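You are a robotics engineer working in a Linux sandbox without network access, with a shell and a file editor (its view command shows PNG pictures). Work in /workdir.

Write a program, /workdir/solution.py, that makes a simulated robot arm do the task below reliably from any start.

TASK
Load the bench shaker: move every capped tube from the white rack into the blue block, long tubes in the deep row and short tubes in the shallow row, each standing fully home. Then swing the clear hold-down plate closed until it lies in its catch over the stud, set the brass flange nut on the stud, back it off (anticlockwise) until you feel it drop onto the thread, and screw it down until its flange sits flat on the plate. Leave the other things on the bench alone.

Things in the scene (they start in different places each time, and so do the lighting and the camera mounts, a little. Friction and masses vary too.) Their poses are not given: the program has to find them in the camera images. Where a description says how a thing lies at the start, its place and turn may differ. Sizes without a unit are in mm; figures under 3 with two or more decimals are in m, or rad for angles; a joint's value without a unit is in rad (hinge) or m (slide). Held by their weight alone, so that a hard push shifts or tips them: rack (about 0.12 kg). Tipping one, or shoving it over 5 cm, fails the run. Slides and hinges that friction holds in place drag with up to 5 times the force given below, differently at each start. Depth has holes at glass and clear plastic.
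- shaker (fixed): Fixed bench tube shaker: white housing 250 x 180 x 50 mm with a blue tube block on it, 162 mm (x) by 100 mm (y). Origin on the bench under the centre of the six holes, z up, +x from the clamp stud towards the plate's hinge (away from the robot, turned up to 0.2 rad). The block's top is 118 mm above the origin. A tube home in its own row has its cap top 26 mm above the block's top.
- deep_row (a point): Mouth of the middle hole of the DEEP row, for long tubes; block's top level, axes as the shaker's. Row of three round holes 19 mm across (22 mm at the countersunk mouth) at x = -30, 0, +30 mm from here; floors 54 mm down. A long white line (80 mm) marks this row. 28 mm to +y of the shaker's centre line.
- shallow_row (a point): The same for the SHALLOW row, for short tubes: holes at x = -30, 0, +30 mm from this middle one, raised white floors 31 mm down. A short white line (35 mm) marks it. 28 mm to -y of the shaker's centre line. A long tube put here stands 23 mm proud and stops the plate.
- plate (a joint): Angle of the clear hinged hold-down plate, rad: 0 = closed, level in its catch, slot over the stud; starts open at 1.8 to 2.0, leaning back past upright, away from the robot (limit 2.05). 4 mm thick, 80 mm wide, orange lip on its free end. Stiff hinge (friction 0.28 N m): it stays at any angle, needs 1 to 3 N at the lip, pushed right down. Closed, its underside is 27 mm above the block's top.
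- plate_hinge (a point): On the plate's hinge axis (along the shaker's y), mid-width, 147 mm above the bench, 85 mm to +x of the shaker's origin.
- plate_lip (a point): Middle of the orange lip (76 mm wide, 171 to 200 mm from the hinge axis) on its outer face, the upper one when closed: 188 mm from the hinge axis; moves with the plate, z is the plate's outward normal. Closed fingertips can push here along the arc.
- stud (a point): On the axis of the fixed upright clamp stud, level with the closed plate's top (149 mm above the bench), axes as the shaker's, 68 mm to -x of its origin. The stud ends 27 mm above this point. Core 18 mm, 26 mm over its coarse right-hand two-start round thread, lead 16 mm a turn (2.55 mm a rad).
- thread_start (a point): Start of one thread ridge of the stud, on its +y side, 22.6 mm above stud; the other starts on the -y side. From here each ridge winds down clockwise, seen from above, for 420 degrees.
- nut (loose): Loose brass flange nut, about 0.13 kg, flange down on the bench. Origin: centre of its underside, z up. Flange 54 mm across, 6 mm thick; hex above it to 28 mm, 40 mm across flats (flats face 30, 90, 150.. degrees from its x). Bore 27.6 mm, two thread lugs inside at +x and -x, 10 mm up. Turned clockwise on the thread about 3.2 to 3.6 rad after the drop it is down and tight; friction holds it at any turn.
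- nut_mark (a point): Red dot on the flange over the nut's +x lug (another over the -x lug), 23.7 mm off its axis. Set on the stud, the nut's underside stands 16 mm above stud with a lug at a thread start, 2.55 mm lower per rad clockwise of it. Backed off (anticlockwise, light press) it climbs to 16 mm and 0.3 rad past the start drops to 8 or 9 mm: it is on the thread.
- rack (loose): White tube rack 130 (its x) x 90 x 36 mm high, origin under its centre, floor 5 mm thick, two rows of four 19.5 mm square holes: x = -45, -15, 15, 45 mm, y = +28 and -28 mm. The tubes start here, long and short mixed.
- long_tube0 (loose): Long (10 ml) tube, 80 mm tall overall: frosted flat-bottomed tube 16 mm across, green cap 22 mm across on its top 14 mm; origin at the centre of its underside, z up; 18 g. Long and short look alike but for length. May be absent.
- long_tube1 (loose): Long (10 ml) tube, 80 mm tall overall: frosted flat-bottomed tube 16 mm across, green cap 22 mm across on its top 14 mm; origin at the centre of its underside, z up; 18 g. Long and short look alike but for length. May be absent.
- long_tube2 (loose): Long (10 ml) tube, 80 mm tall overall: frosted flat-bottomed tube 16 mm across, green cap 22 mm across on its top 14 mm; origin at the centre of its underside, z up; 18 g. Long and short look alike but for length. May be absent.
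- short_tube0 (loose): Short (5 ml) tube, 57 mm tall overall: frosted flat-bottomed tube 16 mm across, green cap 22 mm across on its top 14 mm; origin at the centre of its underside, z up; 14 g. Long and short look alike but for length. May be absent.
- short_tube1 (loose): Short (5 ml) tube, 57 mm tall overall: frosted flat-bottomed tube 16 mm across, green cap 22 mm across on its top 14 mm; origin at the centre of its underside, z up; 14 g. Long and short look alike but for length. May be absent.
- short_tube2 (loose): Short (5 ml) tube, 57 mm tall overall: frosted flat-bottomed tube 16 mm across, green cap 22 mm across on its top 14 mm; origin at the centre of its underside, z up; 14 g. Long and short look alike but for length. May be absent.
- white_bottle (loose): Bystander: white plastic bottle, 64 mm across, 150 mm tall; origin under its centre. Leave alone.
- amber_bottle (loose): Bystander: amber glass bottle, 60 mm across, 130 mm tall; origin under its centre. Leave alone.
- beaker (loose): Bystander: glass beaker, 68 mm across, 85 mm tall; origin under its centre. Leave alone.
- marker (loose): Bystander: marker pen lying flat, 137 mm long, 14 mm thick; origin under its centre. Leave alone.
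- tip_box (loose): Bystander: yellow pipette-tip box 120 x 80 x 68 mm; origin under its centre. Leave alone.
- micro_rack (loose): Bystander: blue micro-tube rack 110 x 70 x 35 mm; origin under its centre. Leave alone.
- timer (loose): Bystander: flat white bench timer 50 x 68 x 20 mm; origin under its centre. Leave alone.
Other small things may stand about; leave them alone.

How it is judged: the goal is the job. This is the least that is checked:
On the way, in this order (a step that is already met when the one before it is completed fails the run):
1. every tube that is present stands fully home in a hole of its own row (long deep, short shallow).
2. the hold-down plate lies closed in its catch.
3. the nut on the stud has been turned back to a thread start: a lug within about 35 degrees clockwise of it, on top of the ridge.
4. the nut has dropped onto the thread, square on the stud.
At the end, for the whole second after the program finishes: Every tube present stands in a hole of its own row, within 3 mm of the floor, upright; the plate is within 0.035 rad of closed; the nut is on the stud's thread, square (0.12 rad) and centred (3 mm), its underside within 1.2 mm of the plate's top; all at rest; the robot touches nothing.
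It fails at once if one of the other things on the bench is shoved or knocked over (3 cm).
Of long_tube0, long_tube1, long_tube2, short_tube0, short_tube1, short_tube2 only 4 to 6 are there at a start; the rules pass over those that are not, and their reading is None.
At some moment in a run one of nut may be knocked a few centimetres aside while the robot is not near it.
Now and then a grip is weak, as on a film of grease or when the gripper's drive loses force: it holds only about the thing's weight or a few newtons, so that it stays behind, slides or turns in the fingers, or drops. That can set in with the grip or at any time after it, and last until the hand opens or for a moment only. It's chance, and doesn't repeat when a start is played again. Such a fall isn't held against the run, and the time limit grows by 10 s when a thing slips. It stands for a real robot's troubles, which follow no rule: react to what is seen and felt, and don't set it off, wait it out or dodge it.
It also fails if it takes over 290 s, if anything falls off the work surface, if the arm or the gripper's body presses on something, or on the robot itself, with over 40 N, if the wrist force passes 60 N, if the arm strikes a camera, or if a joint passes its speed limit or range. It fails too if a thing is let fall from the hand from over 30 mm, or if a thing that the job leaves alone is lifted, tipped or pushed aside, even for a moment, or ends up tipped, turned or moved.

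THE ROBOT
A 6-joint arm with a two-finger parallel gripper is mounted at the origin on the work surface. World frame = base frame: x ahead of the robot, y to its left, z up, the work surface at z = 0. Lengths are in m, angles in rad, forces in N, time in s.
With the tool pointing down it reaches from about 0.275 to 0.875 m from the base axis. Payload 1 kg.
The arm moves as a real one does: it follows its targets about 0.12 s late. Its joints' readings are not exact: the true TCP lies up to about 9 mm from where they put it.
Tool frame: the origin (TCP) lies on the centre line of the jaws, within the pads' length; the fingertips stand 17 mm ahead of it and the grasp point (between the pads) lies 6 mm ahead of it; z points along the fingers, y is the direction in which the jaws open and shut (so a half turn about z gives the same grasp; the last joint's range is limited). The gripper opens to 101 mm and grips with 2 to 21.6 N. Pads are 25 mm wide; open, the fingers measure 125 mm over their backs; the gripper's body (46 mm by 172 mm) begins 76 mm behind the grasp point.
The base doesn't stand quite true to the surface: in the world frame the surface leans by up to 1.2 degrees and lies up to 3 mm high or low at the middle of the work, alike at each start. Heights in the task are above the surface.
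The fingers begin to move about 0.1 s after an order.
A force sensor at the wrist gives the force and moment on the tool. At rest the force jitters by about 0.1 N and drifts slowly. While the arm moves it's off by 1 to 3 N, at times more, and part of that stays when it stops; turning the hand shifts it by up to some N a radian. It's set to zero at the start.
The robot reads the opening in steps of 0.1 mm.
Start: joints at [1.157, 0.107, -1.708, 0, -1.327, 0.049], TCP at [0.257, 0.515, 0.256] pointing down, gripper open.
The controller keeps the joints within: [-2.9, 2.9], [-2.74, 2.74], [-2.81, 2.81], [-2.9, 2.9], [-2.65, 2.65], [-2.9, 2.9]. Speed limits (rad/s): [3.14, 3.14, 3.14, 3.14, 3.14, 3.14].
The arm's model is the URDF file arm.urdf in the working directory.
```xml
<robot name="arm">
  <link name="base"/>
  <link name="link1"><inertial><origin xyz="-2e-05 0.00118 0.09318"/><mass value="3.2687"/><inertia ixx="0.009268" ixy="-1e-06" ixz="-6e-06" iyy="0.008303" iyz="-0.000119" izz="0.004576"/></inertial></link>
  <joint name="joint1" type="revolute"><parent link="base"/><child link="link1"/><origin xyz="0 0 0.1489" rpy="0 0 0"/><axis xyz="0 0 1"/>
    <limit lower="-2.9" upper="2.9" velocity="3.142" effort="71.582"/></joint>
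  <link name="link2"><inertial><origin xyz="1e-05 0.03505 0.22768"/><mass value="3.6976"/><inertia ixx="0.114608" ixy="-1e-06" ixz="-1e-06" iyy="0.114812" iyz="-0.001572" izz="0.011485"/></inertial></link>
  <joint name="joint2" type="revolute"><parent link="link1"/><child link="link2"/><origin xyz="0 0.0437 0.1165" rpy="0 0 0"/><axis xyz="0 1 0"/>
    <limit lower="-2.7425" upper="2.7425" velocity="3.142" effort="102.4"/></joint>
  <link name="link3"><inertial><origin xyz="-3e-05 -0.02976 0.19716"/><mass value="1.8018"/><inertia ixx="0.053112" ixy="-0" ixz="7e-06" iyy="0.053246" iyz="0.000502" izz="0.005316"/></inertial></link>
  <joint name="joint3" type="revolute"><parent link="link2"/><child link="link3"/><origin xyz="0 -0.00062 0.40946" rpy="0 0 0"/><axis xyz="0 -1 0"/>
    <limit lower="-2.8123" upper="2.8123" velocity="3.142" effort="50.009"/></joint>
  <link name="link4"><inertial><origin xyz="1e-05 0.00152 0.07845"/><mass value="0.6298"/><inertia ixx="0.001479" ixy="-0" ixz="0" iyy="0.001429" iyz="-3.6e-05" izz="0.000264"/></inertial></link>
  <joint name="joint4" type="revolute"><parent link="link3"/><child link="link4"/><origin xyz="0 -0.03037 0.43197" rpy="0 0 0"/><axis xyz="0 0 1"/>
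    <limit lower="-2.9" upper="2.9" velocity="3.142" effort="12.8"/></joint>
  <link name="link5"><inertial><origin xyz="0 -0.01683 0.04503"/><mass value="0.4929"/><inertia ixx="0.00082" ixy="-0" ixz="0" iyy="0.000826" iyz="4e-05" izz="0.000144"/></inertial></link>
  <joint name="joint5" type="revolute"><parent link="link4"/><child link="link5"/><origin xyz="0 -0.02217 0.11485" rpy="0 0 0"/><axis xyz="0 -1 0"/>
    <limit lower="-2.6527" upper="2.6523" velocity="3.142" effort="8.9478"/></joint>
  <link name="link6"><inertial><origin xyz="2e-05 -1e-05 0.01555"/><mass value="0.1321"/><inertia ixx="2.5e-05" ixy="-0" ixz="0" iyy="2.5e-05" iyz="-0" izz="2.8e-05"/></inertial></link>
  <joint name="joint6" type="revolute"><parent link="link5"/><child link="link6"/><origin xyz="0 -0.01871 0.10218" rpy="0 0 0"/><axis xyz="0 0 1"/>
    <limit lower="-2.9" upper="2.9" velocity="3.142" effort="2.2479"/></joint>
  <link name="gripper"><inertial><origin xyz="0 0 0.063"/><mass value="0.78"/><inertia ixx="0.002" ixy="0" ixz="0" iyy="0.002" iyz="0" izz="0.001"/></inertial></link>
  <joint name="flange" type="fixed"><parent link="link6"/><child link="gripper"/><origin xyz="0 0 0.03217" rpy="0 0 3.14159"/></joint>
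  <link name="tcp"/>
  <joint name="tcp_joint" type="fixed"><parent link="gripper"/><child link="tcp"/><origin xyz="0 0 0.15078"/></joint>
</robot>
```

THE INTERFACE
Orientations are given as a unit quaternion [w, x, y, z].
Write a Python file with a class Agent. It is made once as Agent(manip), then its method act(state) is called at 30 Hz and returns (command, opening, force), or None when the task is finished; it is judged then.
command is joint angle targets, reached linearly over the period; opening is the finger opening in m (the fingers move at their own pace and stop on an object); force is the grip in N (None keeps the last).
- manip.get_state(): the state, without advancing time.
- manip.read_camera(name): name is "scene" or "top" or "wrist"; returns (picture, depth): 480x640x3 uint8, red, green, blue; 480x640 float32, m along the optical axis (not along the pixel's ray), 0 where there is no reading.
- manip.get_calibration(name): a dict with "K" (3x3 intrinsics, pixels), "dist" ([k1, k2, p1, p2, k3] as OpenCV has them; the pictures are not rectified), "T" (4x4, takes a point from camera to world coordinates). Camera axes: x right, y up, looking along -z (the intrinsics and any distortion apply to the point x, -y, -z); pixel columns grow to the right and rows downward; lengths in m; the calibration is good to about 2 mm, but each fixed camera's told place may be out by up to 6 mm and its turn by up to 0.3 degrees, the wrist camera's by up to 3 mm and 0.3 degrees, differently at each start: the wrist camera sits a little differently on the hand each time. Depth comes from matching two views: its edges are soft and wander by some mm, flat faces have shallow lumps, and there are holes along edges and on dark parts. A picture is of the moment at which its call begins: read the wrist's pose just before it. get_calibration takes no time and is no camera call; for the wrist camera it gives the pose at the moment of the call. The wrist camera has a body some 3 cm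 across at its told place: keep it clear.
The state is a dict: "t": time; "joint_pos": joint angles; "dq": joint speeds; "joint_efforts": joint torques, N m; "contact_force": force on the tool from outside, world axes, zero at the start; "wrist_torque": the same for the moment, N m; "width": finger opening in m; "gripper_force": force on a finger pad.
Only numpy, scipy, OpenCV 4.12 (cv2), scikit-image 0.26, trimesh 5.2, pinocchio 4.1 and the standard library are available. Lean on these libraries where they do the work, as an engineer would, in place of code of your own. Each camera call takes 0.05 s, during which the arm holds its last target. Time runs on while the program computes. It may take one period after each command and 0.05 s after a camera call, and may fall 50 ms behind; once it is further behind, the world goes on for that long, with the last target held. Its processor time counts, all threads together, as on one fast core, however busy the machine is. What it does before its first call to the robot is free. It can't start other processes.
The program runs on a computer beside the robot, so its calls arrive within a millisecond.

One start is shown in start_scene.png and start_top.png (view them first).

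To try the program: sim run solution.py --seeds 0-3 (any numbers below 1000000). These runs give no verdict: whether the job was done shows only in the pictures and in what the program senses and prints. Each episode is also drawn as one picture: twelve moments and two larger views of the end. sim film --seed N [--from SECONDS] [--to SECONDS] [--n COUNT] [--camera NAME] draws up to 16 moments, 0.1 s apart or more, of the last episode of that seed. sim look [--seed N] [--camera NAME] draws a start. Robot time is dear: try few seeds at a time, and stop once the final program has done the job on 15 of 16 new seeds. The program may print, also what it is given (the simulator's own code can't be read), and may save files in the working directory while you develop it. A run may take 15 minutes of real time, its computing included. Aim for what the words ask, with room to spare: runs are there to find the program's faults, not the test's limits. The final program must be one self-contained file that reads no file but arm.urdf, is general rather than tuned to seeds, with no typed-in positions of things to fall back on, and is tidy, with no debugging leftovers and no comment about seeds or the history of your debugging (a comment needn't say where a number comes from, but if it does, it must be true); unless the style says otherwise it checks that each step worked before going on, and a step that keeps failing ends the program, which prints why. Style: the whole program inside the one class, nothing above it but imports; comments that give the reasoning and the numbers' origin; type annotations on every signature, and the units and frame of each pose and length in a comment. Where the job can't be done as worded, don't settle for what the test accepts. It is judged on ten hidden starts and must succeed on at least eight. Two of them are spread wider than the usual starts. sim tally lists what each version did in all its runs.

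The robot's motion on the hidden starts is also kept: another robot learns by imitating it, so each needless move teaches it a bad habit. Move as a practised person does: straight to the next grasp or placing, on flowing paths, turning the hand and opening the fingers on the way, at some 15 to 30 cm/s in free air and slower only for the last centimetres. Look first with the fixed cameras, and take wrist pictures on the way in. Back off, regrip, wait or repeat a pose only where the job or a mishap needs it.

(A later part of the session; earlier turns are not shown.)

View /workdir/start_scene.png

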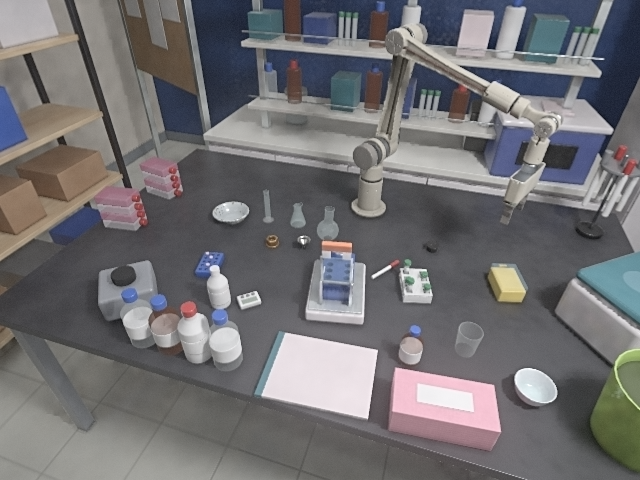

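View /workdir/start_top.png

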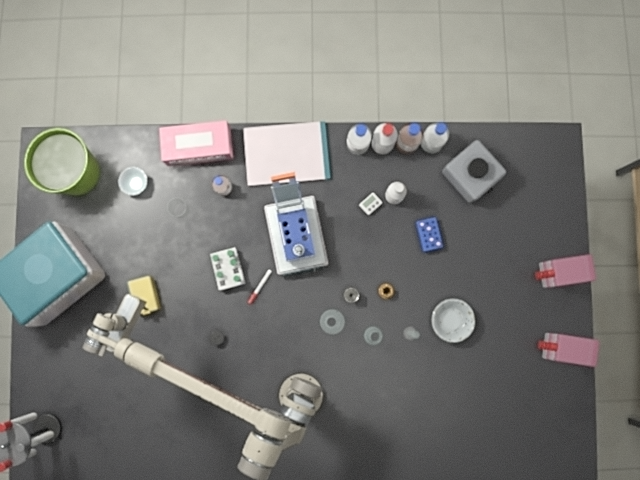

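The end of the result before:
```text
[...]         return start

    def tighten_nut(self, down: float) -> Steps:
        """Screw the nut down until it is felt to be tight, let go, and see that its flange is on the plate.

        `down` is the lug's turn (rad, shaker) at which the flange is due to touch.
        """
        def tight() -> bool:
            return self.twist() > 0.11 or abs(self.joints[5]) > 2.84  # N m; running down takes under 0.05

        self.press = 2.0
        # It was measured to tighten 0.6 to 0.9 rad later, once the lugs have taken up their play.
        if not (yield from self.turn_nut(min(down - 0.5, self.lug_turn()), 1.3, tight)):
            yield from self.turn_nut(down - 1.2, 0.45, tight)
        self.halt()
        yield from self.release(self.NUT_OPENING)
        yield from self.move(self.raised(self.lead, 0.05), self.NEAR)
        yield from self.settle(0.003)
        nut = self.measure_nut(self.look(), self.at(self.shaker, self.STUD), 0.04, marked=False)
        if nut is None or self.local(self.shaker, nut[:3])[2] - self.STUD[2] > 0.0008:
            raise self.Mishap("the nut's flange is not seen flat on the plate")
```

```bash
cd /workdir; cat dev/t7.py dev/off.py dev/pp.py dev/drop2.py dev/mk.py dev/ed.py; ls data | head -80; du -sh data; sim tally
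```

```text
from off import *
for i in sys.argv[1:]:
  d,a=load(i)
  for p in [p for p in d['pics'] if p['name']=='wrist' and ('nut' in p['who'] or (p['who']=='search_tube' and 20<p['st']['t']<22))][:4]:
    v=see(a,p); b=a.blobs(a.coloured(v,a.BRASS),300)
    if not b: continue
    f=a.at(p['shaker'],a.local(p['shaker'],np.median(v.points[b[0]],0))*[1,1,0]); t=time.time(); print(i,p['who'],a.measure_nut(v,f,.09),time.time()-t)
import sys; sys.path.insert(0,'/workdir')
from util import *
import time
from solution import Agent
class Fake:
    def __init__(s,p): s.p=p
    def get_state(s): return s.p['st']
    def get_calibration(s,n): return s.p['cal']
    def read_camera(s,n): return s.p['im'],s.p['dep']
def see(a,p):
    a.manip=Fake(p); a.state=p['st']; return a.look(p.get('name','wrist'))
def load(i):
    d=pickle.load(open('/workdir/data/run_%s.pkl'%i,'rb')); d['pics']+=[p for f in sorted(glob.glob('/workdir/data/pics_%s_*'%i)) for p in pickle.load(open(f,'rb'))]; a=Agent(Fake(d['pics'][0])); a.camera_shift=d['shift']; a.bench=d['bench']; return d,a
from off import *
d,a=load(sys.argv[1]); P=[p for p in d['pics'] if len(sys.argv)<3 or float(sys.argv[2])<=p['st']['t']<=float(sys.argv[3])]
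t=[]
for p in P:
    im=p['im'].copy(); cv2.putText(im,'%.1f %s'%(p['st']['t'],p['who']),(5,25),0,.8,(255,255,0),2); t.append(im)
g=grid(t,3 if len(t)<=9 else 5); s=min(1,2000/max(g.shape)); cv2.imwrite('pics/z.png',cv2.resize(g,None,fx=s,fy=s,interpolation=cv2.INTER_AREA)[...,::-1])

_A2=Agent
class Agent(_A2):
    def __init__(s,m): super().__init__(m); s.done=set(); s.n=0; s.mode=int(abs(m.get_calibration('top')['T'][0,3])*1e6)%2
    def act(s,st):
        r=super().act(st)
        if r is None: return r
        p=s.local(s.shaker,s.tool()[:3,3]); ph=s.phase(); key=None
        if s.held_width and 'set_nut' in ph and p[1]>-.13: key='air'
        if 'air' in s.done and s.held_width and ('tighten_nut' in ph and s.lug_turn()<.5 if s.mode else 'back_off' in ph and s.lug_turn()>1.1): key='stud'
        if key and key not in s.done: s.done.add(key); s.n=6; s.w=st['width']+.005; print('INJECT',key,s.mode,st['t'])
        if s.n: s.n-=1; return r[0],s.w,r[2]
        return r
import sys
src=open('/workdir/solution.py').read()
src+='''

import pickle as _pk, time as _tm, traceback as _tb
np.set_printoptions(precision=4,suppress=True,linewidth=200)
_Base=Agent
class _M:
    def __init__(s,m): s.m=m; s.pics=[]
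    def get_state(s): return s.m.get_state()
    def get_calibration(s,n): return s.m.get_calibration(n)
    def read_camera(s,n):
        st=s.m.get_state(); cal=s.m.get_calibration(n); im,dep=s.m.read_camera(n)
        s.pics.append(dict(name=n,st=st,cal=cal,im=im,dep=dep,who=s.who(),shaker=getattr(s.a,'shaker',None),rack=getattr(s.a,'rack',None),homed=list(s.a.homed),waiting=[(t.top,t.length) for t in s.a.waiting],held=(s.a.held,s.a.held_tilt),lead=s.a.lead.copy())); return im,dep
    def who(s):
        import sys; return sys._getframe(3).f_code.co_name
class Agent(_Base):
    def __init__(s,m):
        s.log=[]; mm=_M(m); mm.a=s; s.id=_tm.time_ns()//1000%10**9; super().__init__(mm); print('ID',s.id)
    def phase(s):
        g=s.steps; o=[]
        while g is not None and g.gi_frame is not None: o.append('%s:%d'%(g.gi_code.co_name,g.gi_frame.f_lineno)); g=g.gi_yieldfrom
        return '/'.join(x for x in o[1:] if not x.startswith('tick'))
    def act(s,st):
        try: r=super().act(st)
        except Exception: print(_tb.format_exc()); r=None
        s.log.append(dict(st=st,T=s.tool(),lead=s.lead.copy(),trim=s.trim.copy(),F=s.force() if s.readings else np.zeros(3),tw=s.twist() if s.readings else 0,ph=s.phase(),shaker=getattr(s,'shaker',None),cmd=s.joints))
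        if r is None:
            print('END %.1f'%st['t'],len(s.homed),'max twist %.2f'%max(l['tw'] for l in s.log))
            [_pk.dump(s.manip.pics[i:i+20],open('/workdir/data/pics_%d_%02d.pkl'%(s.id,i//20),'wb')) for i in range(0,len(s.manip.pics),20)]; _pk.dump(dict(log=s.log,pics=[],shift=s.camera_shift,bench=getattr(s,'bench',None)),open('/workdir/data/run_%d.pkl'%s.id,'wb'))
        return r
'''
for f in sys.argv[1:]: src+=open(f).read()
open('/workdir/dev/run.py','w').write(src)
def edit(pairs,f='/workdir/solution.py'):
    s=open(f).read()
    for a,b in pairs:
        assert s.count(a)==1,(s.count(a),a)
        s=s.replace(a,b)
    open(f,'w').write(s)
cap_1799217916894889.pkl
cap_1799217944507590.pkl
cap_1799217944532809.pkl
cap_1799217945420258.pkl
cap_1799217945581358.pkl
cap_1799217961090136.pkl
cap_1799217961770288.pkl
cap_1799217962702163.pkl
ex1_1799218192115235.pkl
ex1_1799218193358027.pkl
pics_145719453_00.pkl
pics_145719453_01.pkl
pics_145719453_02.pkl
pics_145743011_00.pkl
pics_145743011_01.pkl
pics_145743011_02.pkl
pics_146882188_00.pkl
pics_146882188_01.pkl
pics_146882188_02.pkl
pics_268088482_00.pkl
pics_268539489_00.pkl
pics_268899448_00.pkl
pics_495305625_00.pkl
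pics_495452449_00.pkl
pics_495645420_00.pkl
pics_736203168_00.pkl
pics_736203168_01.pkl
pics_736203168_02.pkl
pics_736322955_00.pkl
pics_736322955_01.pkl
pics_736384848_00.pkl
pics_736384848_01.pkl
run_145719453.pkl
run_145743011.pkl
run_146882188.pkl
run_268088482.pkl
run_268539489.pkl
run_268899448.pkl
run_495305625.pkl
run_495452449.pkl
run_495645420.pkl
run_736203168.pkl
run_736322955.pkl
run_736384848.pkl
run_778548356.pkl
run_778700866.pkl
run_891185577.pkl
run_891185716.pkl
run_891185756.pkl
1.2G	data
version 1, dev/cap.py: 8 runs, on seeds 0-7; peak wrist force 0 N, highest fall 0 mm, largest shift of a thing to be left alone 0 mm
version 2, dev/ex1.py: 2 runs, on seeds 0-1; peak wrist force 4 N, highest fall 0 mm, largest shift of a thing to be left alone 0 mm
version 3, dev/run.py: 2 runs, on seeds 0-1; peak wrist force 12 N, highest fall 0 mm, largest shift of a thing to be left alone 5 mm
version 4, dev/run.py: 3 runs, on seeds 2-4; peak wrist force 9 N, highest fall 0 mm, largest shift of a thing to be left alone 4 mm
version 5, dev/run.py: 3 runs, on seeds 2-4; peak wrist force 2 N, highest fall 121 mm, largest shift of a thing to be left alone 1 mm
version 6, dev/run.py: 3 runs, on seeds 3-5; peak wrist force 3 N, highest fall 121 mm, largest shift of a thing to be left alone 1 mm
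version 7, dev/run.py: 3 runs, on seeds 3-5; peak wrist force 9 N, highest fall 121 mm, largest shift of a thing to be left alone 6 mm
version 8, dev/run.py: 3 runs, on seeds 6-8; peak wrist force 10 N, highest fall 120 mm, largest shift of a thing to be left alone 6 mm
The program as it stands hasn't run.
```

```bash
cd /workdir; cat > dev/t11.py <<'E'
from off import *
t=[]
for i in sys.argv[1:]:
  d,a=load(i)
  for p in [p for p in d['pics'] if p['who']=='measure_held_nut'][:2]:
    v=see(a,p); tool=v.tool
    hand = np.r_[tool[:3, 3], np.arctan2(tool[0, 1], -tool[1, 1]), 0.0, tool[1, 2], -tool[0, 2]]
    c=a.cloud(v,hand); b=a.coloured(v,a.BRASS)&(np.hypot(c[...,0],c[...,1])<.04)
    print(i,b.sum(),np.histogram(c[b][:,2],np.arange(-.03,.05,.004))[0], a.top_level(c[b][:,2]))
    im=p['im'].copy(); im[b&(c[...,2]>.005)]=(255,0,255); t.append(im)
    n=a.measure_nut(v,hand,.04,False); print(None if n is None else (n[:3]-tool[:3,3])@tool[:3,:3])
cv2.imwrite('pics/z.png',grid(t,3)[...,::-1])
E
python3 dev/t11.py 145743011 145719453 146882188 495305625 495452449 495645420 736203168
```

View /workdir/pics/z.png

```text
145743011 5901 [  0   0   0   0   0   0   0   0   0   0   3  11 260 313 159 165   3   0   0] 0.030577313154935837
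None
145743011 25859 [  60  745 3166 1399 1994 1760 1798 9570   85   33  345  533  924 1007  871  656  278  262  163] 0.048072345554828644
None
145719453 6007 [0 0 0 5 2 7 0 0 0 0 0 0 0 0 0 0 0 2 3] -0.08762611448764801
None
146882188 21555 [  70  645 3295 1297 1938 1784 1689 9318  103   37   69  113  281  295  287  165   21    5    0] 0.03062243014574051
None
146882188 21351 [  50  546 3311 1307 1890 1735 1701 9403  115   63   62   90  271  291  267  136    9    1    0] 0.02994372881948948
None
736203168 4855 [0 0 0 0 0 0 0 0 0 0 0 0 0 0 0 0 0 0 0] -0.13215863704681396
None
```

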